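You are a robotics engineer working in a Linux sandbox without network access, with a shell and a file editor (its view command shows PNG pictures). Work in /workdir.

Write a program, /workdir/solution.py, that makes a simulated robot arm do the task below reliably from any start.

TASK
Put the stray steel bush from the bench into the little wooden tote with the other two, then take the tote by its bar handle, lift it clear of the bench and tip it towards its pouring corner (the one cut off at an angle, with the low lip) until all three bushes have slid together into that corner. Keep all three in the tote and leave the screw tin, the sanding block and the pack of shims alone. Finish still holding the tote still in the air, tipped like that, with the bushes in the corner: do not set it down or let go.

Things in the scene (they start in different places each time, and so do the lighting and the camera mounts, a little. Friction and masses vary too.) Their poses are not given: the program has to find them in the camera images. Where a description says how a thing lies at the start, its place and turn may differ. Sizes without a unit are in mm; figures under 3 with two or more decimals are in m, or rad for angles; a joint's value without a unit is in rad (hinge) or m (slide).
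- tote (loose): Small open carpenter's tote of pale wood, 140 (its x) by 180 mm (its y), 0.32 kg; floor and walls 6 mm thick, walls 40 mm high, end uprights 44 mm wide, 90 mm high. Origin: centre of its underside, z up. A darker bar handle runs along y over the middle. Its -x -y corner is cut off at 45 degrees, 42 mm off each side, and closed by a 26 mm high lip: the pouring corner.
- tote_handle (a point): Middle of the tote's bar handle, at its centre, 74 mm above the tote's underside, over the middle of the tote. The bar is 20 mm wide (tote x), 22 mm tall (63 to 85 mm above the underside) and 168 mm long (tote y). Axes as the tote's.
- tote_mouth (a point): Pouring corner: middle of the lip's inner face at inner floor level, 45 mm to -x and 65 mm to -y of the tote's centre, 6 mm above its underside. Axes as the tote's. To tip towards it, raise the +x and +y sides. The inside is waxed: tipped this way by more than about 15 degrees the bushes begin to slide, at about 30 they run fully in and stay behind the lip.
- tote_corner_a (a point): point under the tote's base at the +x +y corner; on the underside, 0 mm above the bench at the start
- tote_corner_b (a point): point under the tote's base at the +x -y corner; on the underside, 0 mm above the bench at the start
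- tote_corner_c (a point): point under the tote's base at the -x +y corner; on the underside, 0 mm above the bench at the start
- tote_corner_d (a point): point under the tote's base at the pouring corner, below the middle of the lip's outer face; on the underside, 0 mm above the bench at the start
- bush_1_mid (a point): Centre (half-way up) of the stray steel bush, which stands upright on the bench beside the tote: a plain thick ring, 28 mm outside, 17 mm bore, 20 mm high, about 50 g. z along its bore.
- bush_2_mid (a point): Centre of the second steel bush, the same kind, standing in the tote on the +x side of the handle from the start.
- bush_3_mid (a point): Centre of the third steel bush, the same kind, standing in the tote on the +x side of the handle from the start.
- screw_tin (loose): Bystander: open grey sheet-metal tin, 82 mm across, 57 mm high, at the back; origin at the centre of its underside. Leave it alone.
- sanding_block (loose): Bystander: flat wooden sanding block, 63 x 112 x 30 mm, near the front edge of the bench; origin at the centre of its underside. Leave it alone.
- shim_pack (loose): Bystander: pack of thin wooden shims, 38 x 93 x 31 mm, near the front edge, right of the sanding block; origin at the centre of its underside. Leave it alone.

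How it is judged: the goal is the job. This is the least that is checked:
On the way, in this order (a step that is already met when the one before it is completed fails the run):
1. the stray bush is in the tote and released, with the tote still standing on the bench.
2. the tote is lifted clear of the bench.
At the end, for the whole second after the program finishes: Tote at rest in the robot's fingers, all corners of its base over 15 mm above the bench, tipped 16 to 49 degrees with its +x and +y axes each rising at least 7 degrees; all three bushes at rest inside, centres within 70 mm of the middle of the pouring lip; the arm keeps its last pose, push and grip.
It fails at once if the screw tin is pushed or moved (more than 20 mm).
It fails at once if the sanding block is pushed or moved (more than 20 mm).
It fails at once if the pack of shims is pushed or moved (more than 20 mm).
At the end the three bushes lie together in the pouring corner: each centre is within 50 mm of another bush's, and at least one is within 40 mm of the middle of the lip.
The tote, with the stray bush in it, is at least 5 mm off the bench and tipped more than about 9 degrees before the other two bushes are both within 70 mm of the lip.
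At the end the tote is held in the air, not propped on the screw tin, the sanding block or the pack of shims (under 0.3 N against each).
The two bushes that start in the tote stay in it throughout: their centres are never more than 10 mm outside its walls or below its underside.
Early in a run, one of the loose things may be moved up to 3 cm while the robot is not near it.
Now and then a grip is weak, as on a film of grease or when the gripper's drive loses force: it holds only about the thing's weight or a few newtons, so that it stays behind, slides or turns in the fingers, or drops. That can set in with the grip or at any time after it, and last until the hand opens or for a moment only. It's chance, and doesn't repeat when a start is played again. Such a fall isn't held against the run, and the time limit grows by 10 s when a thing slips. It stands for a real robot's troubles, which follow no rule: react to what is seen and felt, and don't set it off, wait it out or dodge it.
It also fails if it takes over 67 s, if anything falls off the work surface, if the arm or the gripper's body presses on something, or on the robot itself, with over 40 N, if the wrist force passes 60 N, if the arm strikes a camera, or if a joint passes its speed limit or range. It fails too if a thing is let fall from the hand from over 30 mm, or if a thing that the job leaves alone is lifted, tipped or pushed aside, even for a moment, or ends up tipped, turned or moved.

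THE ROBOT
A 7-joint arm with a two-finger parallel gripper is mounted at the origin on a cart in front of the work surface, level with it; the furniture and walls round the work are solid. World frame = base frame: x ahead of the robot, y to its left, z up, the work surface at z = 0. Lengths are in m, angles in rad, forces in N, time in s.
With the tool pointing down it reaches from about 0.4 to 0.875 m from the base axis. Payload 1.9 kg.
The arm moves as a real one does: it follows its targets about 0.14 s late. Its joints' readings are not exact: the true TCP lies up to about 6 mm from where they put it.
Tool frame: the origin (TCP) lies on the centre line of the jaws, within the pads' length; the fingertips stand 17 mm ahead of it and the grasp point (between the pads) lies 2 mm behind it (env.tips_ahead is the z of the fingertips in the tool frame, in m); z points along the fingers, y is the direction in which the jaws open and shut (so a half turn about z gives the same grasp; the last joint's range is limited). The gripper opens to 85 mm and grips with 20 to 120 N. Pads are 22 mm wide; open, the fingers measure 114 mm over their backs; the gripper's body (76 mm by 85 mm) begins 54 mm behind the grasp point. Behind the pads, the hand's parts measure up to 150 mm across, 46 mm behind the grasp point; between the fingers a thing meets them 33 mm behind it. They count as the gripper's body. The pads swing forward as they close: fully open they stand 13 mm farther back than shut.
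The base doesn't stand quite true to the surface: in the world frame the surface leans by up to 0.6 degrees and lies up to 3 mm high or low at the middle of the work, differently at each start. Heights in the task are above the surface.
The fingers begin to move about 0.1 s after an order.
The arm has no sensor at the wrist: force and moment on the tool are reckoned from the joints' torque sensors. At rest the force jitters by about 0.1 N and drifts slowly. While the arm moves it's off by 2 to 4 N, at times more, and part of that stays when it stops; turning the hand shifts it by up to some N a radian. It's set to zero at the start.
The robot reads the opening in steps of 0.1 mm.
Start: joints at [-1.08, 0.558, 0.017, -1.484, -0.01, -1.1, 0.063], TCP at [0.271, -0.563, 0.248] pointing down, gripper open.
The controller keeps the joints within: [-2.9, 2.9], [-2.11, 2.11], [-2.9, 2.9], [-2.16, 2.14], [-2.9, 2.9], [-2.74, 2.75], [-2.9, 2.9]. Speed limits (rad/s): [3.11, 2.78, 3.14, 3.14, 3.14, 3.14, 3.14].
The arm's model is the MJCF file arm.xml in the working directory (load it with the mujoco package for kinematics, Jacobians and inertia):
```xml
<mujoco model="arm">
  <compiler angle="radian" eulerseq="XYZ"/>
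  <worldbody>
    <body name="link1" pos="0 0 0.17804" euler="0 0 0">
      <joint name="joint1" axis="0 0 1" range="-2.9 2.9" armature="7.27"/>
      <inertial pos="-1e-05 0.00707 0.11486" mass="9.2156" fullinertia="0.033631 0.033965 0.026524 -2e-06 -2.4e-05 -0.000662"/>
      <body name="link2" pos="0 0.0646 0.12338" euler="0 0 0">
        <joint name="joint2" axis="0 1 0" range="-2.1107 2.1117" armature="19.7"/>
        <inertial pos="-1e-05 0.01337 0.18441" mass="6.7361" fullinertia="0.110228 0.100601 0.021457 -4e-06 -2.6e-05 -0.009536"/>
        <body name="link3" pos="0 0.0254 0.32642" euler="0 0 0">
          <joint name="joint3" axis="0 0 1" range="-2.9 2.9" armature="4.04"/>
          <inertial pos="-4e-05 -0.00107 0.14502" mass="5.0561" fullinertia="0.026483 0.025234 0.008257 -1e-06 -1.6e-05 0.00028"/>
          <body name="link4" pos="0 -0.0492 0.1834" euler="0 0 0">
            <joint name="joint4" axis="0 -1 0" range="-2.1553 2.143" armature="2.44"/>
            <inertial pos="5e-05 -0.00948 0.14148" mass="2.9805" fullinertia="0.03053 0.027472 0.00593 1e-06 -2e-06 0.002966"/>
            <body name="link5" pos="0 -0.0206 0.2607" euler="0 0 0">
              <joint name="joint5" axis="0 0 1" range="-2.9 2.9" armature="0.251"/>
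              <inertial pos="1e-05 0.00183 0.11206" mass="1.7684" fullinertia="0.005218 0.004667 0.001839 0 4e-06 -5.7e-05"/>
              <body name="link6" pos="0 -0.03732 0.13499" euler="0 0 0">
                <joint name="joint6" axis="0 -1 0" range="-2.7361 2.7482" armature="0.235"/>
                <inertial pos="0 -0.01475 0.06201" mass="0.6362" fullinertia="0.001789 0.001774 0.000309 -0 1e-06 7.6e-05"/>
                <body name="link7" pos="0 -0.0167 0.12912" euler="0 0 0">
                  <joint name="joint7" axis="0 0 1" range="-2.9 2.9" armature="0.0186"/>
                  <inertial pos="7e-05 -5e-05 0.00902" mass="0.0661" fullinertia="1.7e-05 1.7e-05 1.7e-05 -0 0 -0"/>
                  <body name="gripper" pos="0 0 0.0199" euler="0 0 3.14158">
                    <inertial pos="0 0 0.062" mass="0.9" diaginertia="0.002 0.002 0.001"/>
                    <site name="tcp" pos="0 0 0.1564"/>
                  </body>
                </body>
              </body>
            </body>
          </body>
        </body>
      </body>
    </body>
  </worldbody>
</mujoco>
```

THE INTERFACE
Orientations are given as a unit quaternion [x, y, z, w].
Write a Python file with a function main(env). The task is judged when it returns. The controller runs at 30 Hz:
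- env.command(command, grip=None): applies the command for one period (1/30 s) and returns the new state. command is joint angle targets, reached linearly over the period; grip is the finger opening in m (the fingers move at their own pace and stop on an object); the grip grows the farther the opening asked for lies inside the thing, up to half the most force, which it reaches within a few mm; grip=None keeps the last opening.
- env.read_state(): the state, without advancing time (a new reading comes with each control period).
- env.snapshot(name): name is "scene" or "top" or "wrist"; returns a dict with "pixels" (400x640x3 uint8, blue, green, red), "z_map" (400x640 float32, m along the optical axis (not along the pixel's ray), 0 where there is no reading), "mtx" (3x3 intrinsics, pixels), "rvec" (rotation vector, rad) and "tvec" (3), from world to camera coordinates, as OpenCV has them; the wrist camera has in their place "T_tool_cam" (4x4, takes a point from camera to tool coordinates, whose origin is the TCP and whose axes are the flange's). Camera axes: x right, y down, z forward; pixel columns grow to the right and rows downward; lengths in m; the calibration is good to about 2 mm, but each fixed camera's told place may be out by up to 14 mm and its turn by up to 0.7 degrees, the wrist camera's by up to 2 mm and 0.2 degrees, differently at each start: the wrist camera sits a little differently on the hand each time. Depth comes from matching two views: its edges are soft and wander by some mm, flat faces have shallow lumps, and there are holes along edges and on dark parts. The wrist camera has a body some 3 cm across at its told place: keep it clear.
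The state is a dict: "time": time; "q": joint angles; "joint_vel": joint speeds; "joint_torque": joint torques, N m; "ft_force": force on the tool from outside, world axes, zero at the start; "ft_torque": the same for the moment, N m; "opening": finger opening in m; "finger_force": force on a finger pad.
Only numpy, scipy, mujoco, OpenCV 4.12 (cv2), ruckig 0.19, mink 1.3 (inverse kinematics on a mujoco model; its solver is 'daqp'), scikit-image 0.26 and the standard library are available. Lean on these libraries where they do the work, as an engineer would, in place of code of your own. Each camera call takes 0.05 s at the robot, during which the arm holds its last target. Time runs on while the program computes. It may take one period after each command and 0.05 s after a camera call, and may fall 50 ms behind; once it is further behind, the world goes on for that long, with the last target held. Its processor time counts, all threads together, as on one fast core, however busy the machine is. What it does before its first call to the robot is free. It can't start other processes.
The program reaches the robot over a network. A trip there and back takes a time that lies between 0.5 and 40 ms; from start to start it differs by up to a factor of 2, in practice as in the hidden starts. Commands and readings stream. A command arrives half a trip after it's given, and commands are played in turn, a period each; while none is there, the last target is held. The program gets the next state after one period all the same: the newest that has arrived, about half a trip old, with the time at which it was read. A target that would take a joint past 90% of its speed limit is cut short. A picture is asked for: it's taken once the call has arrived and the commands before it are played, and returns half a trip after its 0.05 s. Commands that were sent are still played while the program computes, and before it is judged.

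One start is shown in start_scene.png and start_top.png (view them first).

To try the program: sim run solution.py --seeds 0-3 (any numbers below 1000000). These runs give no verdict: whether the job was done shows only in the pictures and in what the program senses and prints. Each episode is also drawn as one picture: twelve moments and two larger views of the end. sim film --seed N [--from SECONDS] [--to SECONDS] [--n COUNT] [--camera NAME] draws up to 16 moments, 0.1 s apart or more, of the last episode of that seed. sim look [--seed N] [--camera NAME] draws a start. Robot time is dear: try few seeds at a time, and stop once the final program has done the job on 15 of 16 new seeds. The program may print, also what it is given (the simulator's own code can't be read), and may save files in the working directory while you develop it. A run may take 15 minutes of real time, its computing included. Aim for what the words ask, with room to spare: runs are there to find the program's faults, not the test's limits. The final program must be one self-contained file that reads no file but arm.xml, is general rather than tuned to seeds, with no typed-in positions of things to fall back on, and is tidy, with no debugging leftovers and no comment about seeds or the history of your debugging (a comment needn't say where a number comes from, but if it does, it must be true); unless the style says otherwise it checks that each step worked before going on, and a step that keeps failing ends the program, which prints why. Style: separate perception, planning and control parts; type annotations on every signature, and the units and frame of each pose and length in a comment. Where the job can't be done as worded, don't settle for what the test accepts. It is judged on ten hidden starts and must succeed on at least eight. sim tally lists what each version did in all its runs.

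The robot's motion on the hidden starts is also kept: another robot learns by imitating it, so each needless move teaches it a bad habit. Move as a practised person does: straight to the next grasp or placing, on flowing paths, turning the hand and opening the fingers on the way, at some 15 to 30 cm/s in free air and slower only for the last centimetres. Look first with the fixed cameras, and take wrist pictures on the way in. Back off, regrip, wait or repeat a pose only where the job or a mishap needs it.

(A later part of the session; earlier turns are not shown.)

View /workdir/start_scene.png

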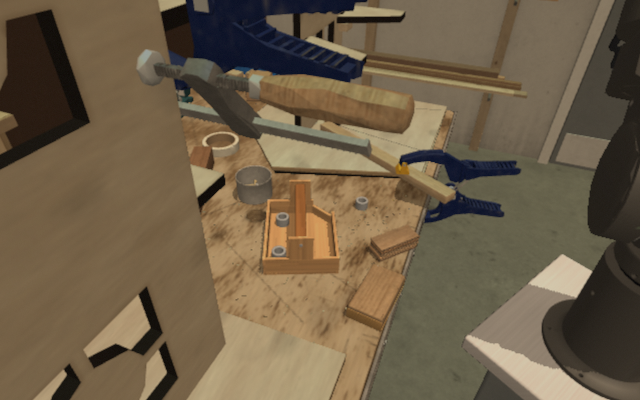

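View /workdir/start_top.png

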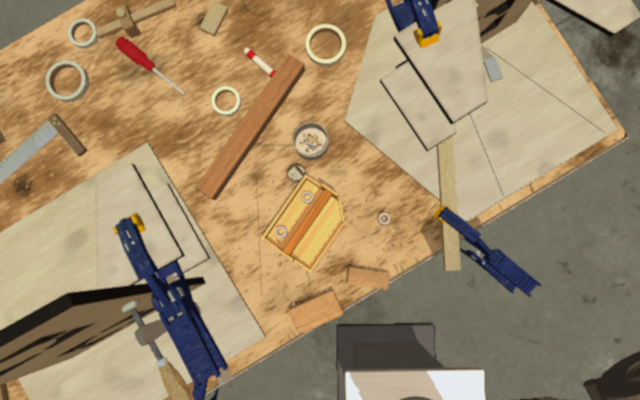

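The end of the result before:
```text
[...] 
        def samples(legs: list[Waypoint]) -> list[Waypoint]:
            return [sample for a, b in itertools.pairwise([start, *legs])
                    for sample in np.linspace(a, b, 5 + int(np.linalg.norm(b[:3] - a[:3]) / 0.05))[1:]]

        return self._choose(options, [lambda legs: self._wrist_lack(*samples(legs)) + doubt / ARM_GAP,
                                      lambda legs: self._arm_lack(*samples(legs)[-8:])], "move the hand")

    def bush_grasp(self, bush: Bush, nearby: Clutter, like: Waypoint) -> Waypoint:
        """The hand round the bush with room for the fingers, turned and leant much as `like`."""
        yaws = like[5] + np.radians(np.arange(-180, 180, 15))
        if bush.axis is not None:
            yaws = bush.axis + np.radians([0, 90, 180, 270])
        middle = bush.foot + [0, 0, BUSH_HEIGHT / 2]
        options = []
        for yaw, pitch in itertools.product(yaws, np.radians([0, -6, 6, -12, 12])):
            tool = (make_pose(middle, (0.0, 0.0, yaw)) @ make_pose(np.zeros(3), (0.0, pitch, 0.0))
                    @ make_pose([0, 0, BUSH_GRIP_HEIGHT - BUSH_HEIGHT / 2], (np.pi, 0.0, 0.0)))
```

View /workdir/pics/part_3_114.png

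```bash
cd /workdir && sed -n '860,1260p' solution.py
```

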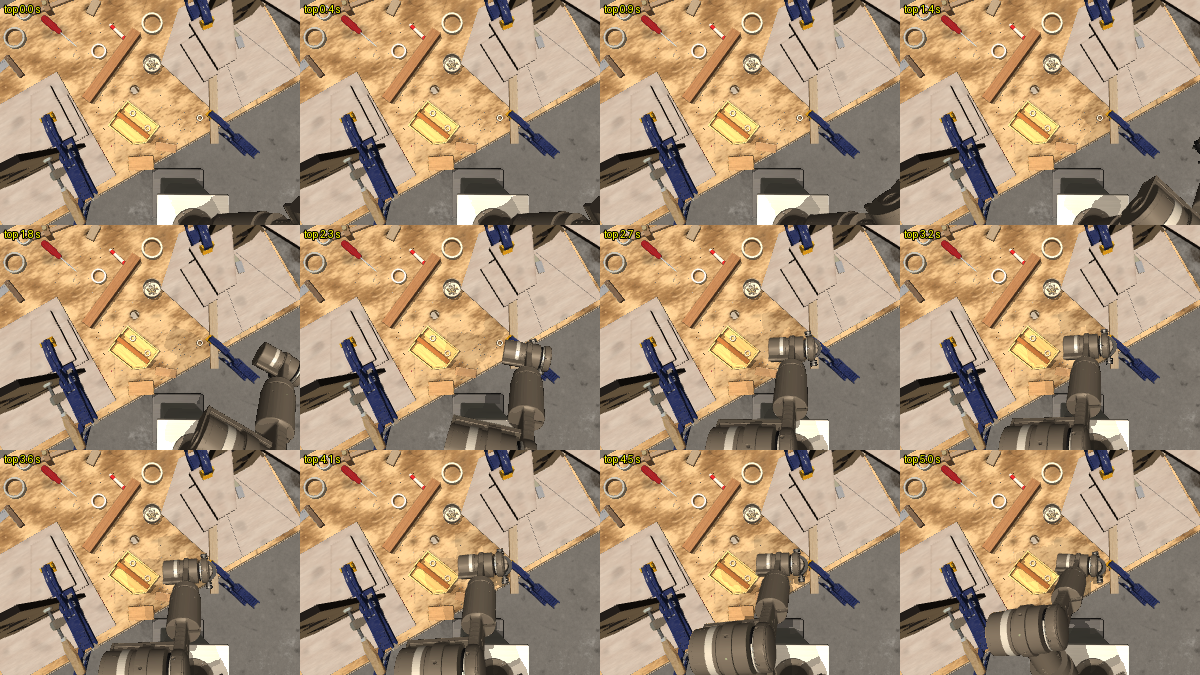

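```text
            self.go(leg)
            self.run(BLEND)
        self.go(legs[-1])

    def wait(self, seconds: float) -> None:
        for _ in range(round(seconds / PERIOD)):
            self.step()

    def settle(self) -> None:
        """Wait, for a second at most, until the joints are at rest."""
        for _ in range(30):
            if np.abs(self.state["joint_vel"]).max() < 0.02:  # rad/s
                return
            self.step()

    def keep_moving(self) -> None:
        """Called during long computations, so that the stream of targets does not run dry."""
        if self.strokes and time.process_time() - self.last_call > 0.6 * PERIOD:
            self.step()

    def look(self, name: str) -> View:
        """Take a picture; the arm may be moving."""
        before = self.state
        shot = self.env.snapshot(name)
        self.state = self.env.read_state()
        self.last_call = time.process_time()
        back = min(PICTURE_AGE / max(self.state["time"] - before["time"], 1e-3), 1.0)
        q = self.state["q"] + back * (before["q"] - self.state["q"])
        return View(shot, self.arm.tool(q))

    def _empty(self) -> bool:
        """Whether the fingers have closed on nothing."""
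        return self.state["opening"] < self.least_opening and self.state["finger_force"] < FIRM_GRIP

    def close_on(self, opening: float, widest: float, what: str) -> None:
        """Ask for an opening (m), and check that a thing up to `widest` (m) is held firmly."""
        self.grip = opening
        self.least_opening = max(opening + 0.0004, widest / 2)
        openings = []
        for _ in range(45):
            self.squeezing_until = self.state["time"] + 0.6
            self.step()
            openings.append(self.state["opening"])
            steady = 2 if self.state["finger_force"] > FIRM_GRIP else 9  # periods
            if len(openings) > 9 and np.ptp(openings[-steady:]) < 0.0005:
                break
        if self._empty() or openings[-1] > widest + 0.004:
            raise Mishap(f"the fingers stopped at {openings[-1] * 1000:.0f} mm, not on the {what}")
        if self.state["finger_force"] < FIRM_GRIP:
            raise Mishap(f"the grip on the {what} is weak")
        self.holding = True

    def let_go(self) -> None:
        """Open the fingers and go on as soon as they are clear."""
        self.holding, self.grip = False, OPENING
        for _ in range(45):
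            if self.state["opening"] > 2 * BUSH_RADIUS + 0.006:
                return
            self.step()
        raise Failure("the fingers do not open")


# ======================================================================================
# The job
# ======================================================================================

TRIES = 6
TIME_LIMIT = 67.0  # s
BUSH_SQUEEZE = 0.0025  # m: a full grip would flex the fingers and press the bush into the bench
TOP_CAMERA_DOUBT = 0.018  # m, allowed for until a wrist picture has shown its error
# How long before the end of a stroke the next thing starts (s):
LOOK_LEAD = 0.20  # the wrist picture, once the hand has slowed
LINE_UP_LEAD = 0.42  # the descent, while the hand lines up
GRIP_LEAD = 0.07  # the order to close, which the fingers follow late
RISE_LEAD = 0.38  # the move sideways, once a rise has nearly cleared the tote
TIP_LEAD = 0.35  # the tipping, once the tote is leaving the bench


class Job:
    """The steps of the task, their checks and the recovery from mishaps."""

    def __init__(self, robot: Robot, finder: ToteFinder) -> None:
        self.robot = robot
        self.finder = finder
        view = robot.look("top")
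        tote = finder.search(view, view.on_level(view.intrinsics[:2, 2], 0.0), 0.28)
        if tote is None:
            raise Failure("the top camera does not show the tote")
        inside = [transform(np.linalg.inv(tote), bush.foot) for bush in find_bushes(view, tote[:3, 3], 0.11)]
        if sum(foot[0] for foot in inside if over_tote(foot, -0.01)) < 0:  # they start on its +x side
            tote = tote @ make_pose(np.zeros(3), (0.0, 0.0, np.pi))
        self.tote = tote  # world, as it stands on the bench
        self.stray = self._stray_in(view, tote[:3, 3], 0.40)  # None once it is in the tote
        if self.stray is None:
            raise Failure("the top camera does not show the stray bush")
        points = view.solid(1)  # m, world; the bench, the robot's cart and the arm are left out next
        points = points[(points[:, 2] > tote[2, 3] + 0.005) & (np.hypot(*points[:, :2].T) > 0.25)]
        points = points[cKDTree(robot.arm.spheres(robot.q)[:, :3]).query(points)[0] > 0.13]
        self.nearby = self._round_bush(points)
        clutter = Clutter(self._without_tote(self._without_bush(points)), tote[2, 3], tote[:3, 3], 0.6)
        self.planner = Planner(robot.arm, clutter, robot.keep_moving)
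        self.first_view = view
        self.top_error: Array | None = None  # m, world: from the top camera's points to true ones
        self.bush_in_tool: Pose | None = None  # tool frame, while the bush is held
        self.tote_in_tool: Pose | None = None  # tool frame, while the tote is held
        self.all_in = False  # the stray bush has been seen in the tote
        self.plan: TipPlan | None = None

    def _stray_in(self, view: View, centre: Array, radius: float) -> Bush | None:
        """The bush outside the tote that is nearest `centre` (m, world), within `radius` (m)."""
        to_tote = np.linalg.inv(self.tote)
        return next((bush for bush in find_bushes(view, centre, radius)
                     if not over_tote(transform(to_tote, bush.foot), 0.0)), None)

    def _without_bush(self, points: Array) -> Array:
        """World points (m) less those on the stray bush."""
        own = np.linalg.norm(points[:, :2] - self.stray.foot[:2], axis=1) < BUSH_RADIUS + 0.009
        return points[~own | (points[:, 2] > self.stray.foot[2] + 0.03)]

    def _without_tote(self, points: Array) -> Array:
        """World points (m) less those on the tote."""
        local = transform(np.linalg.inv(self.tote), points)
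        return points[~over_tote(local, 0.010) | (local[:, 2] > 0.11)]

    def _round_bush(self, points: Array) -> Clutter:
        """What the fingers must keep clear of at the stray bush, from world points (m)."""
        low = points[points[:, 2] < self.stray.foot[2] + 0.10]
        return Clutter(self._without_bush(low), self.stray.foot[2], self.stray.foot, 0.12)

    def _locate_tote(self, view: View, yaw_range: float = 1.4) -> bool:
        """Update the standing tote's pose from a wrist view; False if the view does not show it.

        The turn allowed (rad) stays under a right angle, so that its ends cannot be mixed up.
        """
        for radius, turn in ((0.05, 0.15), (0.12, yaw_range)):  # m, rad: first close to where it was
            guess = self.finder.search(view, self.tote[:3, 3], radius, yaw_of(self.tote), turn)
            if guess is not None:
                pose, explained = self.finder.fit(view, guess)
                if explained > 0.8 and pose[2, 2] > np.cos(0.3):
                    self.tote = levelled(pose) if pose[2, 2] > np.cos(0.04) else pose
                    return True
        return False

    def _hover(self, waypoint: Waypoint) -> Waypoint:
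        """The waypoint at carrying height."""
        return at_height(waypoint, self.tote[2, 3] + CARRY_HEIGHT)

    def _approach(self, waypoint: Waypoint) -> View:
        """Move over a waypoint and take a wrist picture on arriving."""
        doubt = TOP_CAMERA_DOUBT if self.top_error is None else 0.0
        self.robot.follow(self.planner.route(self.robot.goal, self._hover(waypoint), doubt))
        self.robot.run(LOOK_LEAD)
        return self.robot.look("wrist")

    def _descend(self, waypoint: Waypoint) -> None:
        """Start down to a waypoint, lining up with it during the first part of the way."""
        self.robot.go(at_height(waypoint, self.robot.goal[2]))
        self.robot.run(LINE_UP_LEAD)
        self.robot.go(waypoint)

    def _rise(self) -> None:
        """Go straight up, returning as soon as the fingers are above the tote."""
        self.robot.go(self._hover(self.robot.goal))
        self.robot.run(RISE_LEAD)

    def pick_bush(self) -> None:
        """Go to the stray bush, grip it and lift it."""
        robot, planner = self.robot, self.planner
        robot.grip = OPENING
        like = robot.goal
        if self.top_error is None:
            like = np.array([*self.stray.foot, 0.0, 0.0, yaw_of(self.tote), 0.0])
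        grasp = planner.bush_grasp(self.stray, self.nearby, like)
        view = self._approach(grasp)
        if self.top_error is None:
            self.top_error = camera_error(self.first_view, view, self.stray.foot)
            planner.clutter.origin += self.top_error
            self.tote = make_pose(self.top_error) @ self.tote
        self._locate_tote(view, 0.2)  # often only partly in view from here
        stray = self._stray_in(view, self.stray.foot, 0.09)
        if stray is None:
            raise Mishap("the bush is not where it was seen")
        self.stray = stray
        self.nearby = self._round_bush(view.solid(3))
        grasp = planner.bush_grasp(stray, self.nearby, grasp)
        self._descend(grasp)
        robot.run(GRIP_LEAD)
        narrowest = 2 * BUSH_RADIUS if stray.axis is None else BUSH_HEIGHT
        robot.close_on(narrowest - BUSH_SQUEEZE, 2 * BUSH_RADIUS, "bush")
        self.bush_in_tool = np.linalg.inv(tool_pose(grasp)) @ make_pose(stray.foot)
        self._rise()

    def place_bush(self) -> None:
        """Carry the bush over the tray, set it on the floor and withdraw."""
        robot, planner = self.robot, self.planner
        spot = planner.release(self.tote, self.bush_in_tool, robot.goal)
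        view = self._approach(spot)
        if not self._locate_tote(view):
            raise Mishap("the wrist camera does not show the tote")
        height = BUSH_HEIGHT if self.stray.axis is None else 2 * BUSH_RADIUS
        slide = slide_in_fingers(view, view.tool @ self.bush_in_tool, height)
        spot = planner.release(self.tote, self.bush_in_tool @ make_pose([0, 0, -max(slide, -0.002)]), spot)
        try:
            self._descend(spot)
            robot.run()
        except Bump:
            if robot.goal[2] > spot[2] + 0.015:  # any lower, and the bush has simply landed early
                raise
        robot.let_go()
        self.stray = self.bush_in_tool = None
        robot.go(self._hover(robot.goal))
        self._plan_tip(view)
        robot.run(RISE_LEAD)

    def _plan_tip(self, view: View) -> None:
        """Plan the bar grasp and the tipping, keeping clear of what a wrist view shows round the tote."""
        points = view.solid(3)
        points = self._without_tote(points[points[:, 2] < self.tote[2, 3] + 0.08])
        nearby = Clutter(points, self.tote[2, 3], self.tote[:3, 3], 0.24)
        self.plan = self.planner.tip(self.tote, nearby, self.robot.goal)

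    def _census(self, view: View, tote: Pose, enough: Callable[[TrayCensus], bool]) -> TrayCensus:
        """Find the bushes in the tote in a wrist view and, if that is not enough, with the scene camera."""
        census = TrayCensus()
        census.add(view, tote)
        if not enough(census):
            scene = self.robot.look("scene")
            for _ in range(3):  # the scene camera's own error is taken out by fitting the tote afresh
                tote, explained = self.finder.fit(scene, tote)
            if explained > 0.6:
                census.add(scene, tote)
        return census

    def grasp_tote(self) -> None:
        """Turn the hand across the bar, check that the stray bush is in, and grip the bar."""
        robot = self.robot
        planned_for = self.tote
        view = self._approach(self.plan.hold(self.tote))
        if not self._locate_tote(view):
            raise Mishap("the wrist camera does not show the tote")
        if not self.all_in and not self._census(view, self.tote, TrayCensus.has_stray).has_stray():
            raise Mishap("the stray bush is not seen in the tote")
        self.all_in = True
        if np.abs(self.tote - planned_for)[:3, 3].max() > 0.01:
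            self._plan_tip(view)
        self._descend(self.plan.hold(self.tote))
        robot.run(GRIP_LEAD)
        robot.close_on(0.0, BAR_WIDTH, "bar")
        self.tote_in_tool = np.linalg.inv(self.plan.grasp)

    def tip_tote(self) -> None:
        """Lift the tote and tip it in one flowing move."""
        robot = self.robot
        robot.go(self.plan.lifted(self.tote))
        robot.run(TIP_LEAD)
        robot.go(self.plan.end(self.tote), TIP_SPEED)
        robot.run()

    def _follow_held_tote(self) -> tuple[View, float]:
        """Measure the tote in the fingers; returns the view and how far its base has moved (m)."""
        view = self.robot.look("wrist")
        before = self.tote_in_tool
        best, best_share = None, 0.6
        for swing in np.radians([0, -12, 12, -25, 25, -40, 40]):  # about the jaws' axis
            guess = view.tool @ make_pose(np.zeros(3), (0.0, swing, 0.0)) @ before
            pose, explained = self.finder.fit(view, self.finder.fit(view, guess)[0])
            if explained > best_share:
                best, best_share = pose, explained
            if best_share > 0.85:
                break
        if best is None:
            raise Mishap("the wrist camera does not show the tote in the fingers")
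        self.tote_in_tool = np.linalg.inv(view.tool) @ best
        moved = transform(self.tote_in_tool, BASE_OUTLINE) - transform(before, BASE_OUTLINE)
        return view, float(np.linalg.norm(moved, axis=1).max())

    def _check_held_still(self) -> View:
        """Check that the tote sits firmly in the fingers once the arm is at rest; returns the last view."""
        robot = self.robot
        robot.wait(ARM_LAG + 0.1)
        _, slipped = self._follow_held_tote()  # m
        if slipped < 0.015:
            robot.wait(0.3 if slipped < 0.004 else 0.8)
            robot.settle()
            view, creep = self._follow_held_tote()  # m
            if creep < 0.002 and robot.state["finger_force"] > FIRM_GRIP:
                return view
        raise Mishap("the tote has slipped in the fingers")

    def confirm_pour(self) -> None:
        """Check that the tote hangs tipped with the bushes at its lip; coax them there if they stick."""
        headings = list(np.radians([33, 57, 45]))  # of further slopes to try, from tote -x towards -y
        while True:
            view = self._check_held_still()
            tote = view.tool @ self.tote_in_tool  # world
            tilt = np.degrees(np.arccos(tote[2, 2]))
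            clearance = transform(tote, BASE_OUTLINE)[:, 2].min() - self.tote[2, 3]  # m
            if not 22 < tilt < 46 or tote[2, :2].min() < np.sin(np.radians(11)) or clearance < 0.022:
                raise Mishap("the tote does not hang as planned")
            census = self._census(view, tote, TrayCensus.complete)
            if census.gathered():
                distances = ", ".join(f"{1000 * np.linalg.norm(centre - MOUTH):.0f}" for centre in census.centres)
                print(f"Done: the tote is tipped {tilt:.0f} degrees and {1000 * clearance:.0f} mm clear of the "
                      f"bench; {len(census.centres)} of 3 bushes in sight, {distances} mm from the lip.")
                return
            if not headings:
                raise Failure("the bushes are not seen to gather in the corner")
            heading = headings.pop(0)
            up = np.array([np.cos(heading), np.sin(heading), 1 / np.tan(STEEP_ANGLE)]) * np.sin(STEEP_ANGLE)
            rotation = np.cross(tote[:3, :3] @ up, [0, 0, 1])  # rad, world: sets that tote axis upright
            self.robot.go(self.planner.retilt(self.robot.goal, rotation), TIP_SPEED)
            self.robot.run()

    def _set_tote_down(self) -> None:
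        """Level the held tote and lower it to where it stood."""
        robot = self.robot
        rest = self.planner.set_down(self.plan.hold(self.tote), self.tote_in_tool, self.tote)
        try:
            robot.go(at_height(rest, min(rest[2] + 0.03, robot.goal[2])), TIP_SPEED)
            robot.run(0.2)
            robot.go(rest, 0.05)
            robot.run()
        except Bump:
            if robot.goal[2] > rest[2] + 0.025:
                raise

    def recover(self) -> None:
        """After a mishap: free the hand, lift it clear and find out where things now are."""
        robot = self.robot
        if robot.holding and self.bush_in_tool is not None:
            self._rise()
            robot.run()
            self._locate_tote(robot.look("wrist"))
            return
        had_tote = self.tote_in_tool is not None
        if robot.holding:
            self._set_tote_down()
        robot.let_go()
        self.bush_in_tool = self.tote_in_tool = None
        if had_tote:
            if robot.goal[2] < self.tote[2, 3] + 0.11:
                self._rise()
            robot.go(self._hover(self.plan.hold(self.tote)))
        else:
            self._rise()
        robot.run()
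        robot.wait(ARM_LAG)
        view = robot.look("wrist")
        self._locate_tote(view)
        self._seek_stray(view)
        if self.stray is None:
            self._plan_tip(view)

    def _seek_stray(self, wrist: View) -> None:
        """Look for a bush on the bench: in a wrist view, then, if one is missing, in the fixed ones."""
        view, hand = wrist, self.robot.goal[:3]
        self.stray = self._stray_in(view, hand, 0.35)
        census = TrayCensus()
        census.add(view, self.tote)
        if self.stray is None and census.complete():
            return
        for name in ("top", "scene"):
            if self.stray is None:
                view = self.robot.look(name)
                view.shift(camera_error(view, wrist, hand))
                self.stray = self._stray_in(view, self.tote[:3, 3], 0.40)
        if self.stray is not None:
            self.all_in = False
            self.nearby = self._round_bush(view.solid(view.stride(self.stray.foot)))

    def run(self) -> None:
        """Do the job, taking it up again after each mishap."""
        for attempt in range(TRIES):
            try:
                if attempt:
                    self.recover()
                if self.stray is not None:
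                    if self.bush_in_tool is None:
                        self.pick_bush()
                    self.place_bush()
                self.grasp_tote()
                self.tip_tote()
                self.confirm_pour()
                return
            except Mishap as mishap:
                print(f"At {self.robot.state['time']:.1f} s: {mishap}.")
                if self.robot.state["time"] > TIME_LIMIT:
                    break
        raise Failure("the job kept going wrong")


def main(env: Any) -> None:
    cv2.setNumThreads(1)
    arm, finder = Arm(), ToteFinder()
    try:
        Job(Robot(env, arm), finder).run()
    except Failure as failure:
        print(f"Stopped: {failure}.")
```

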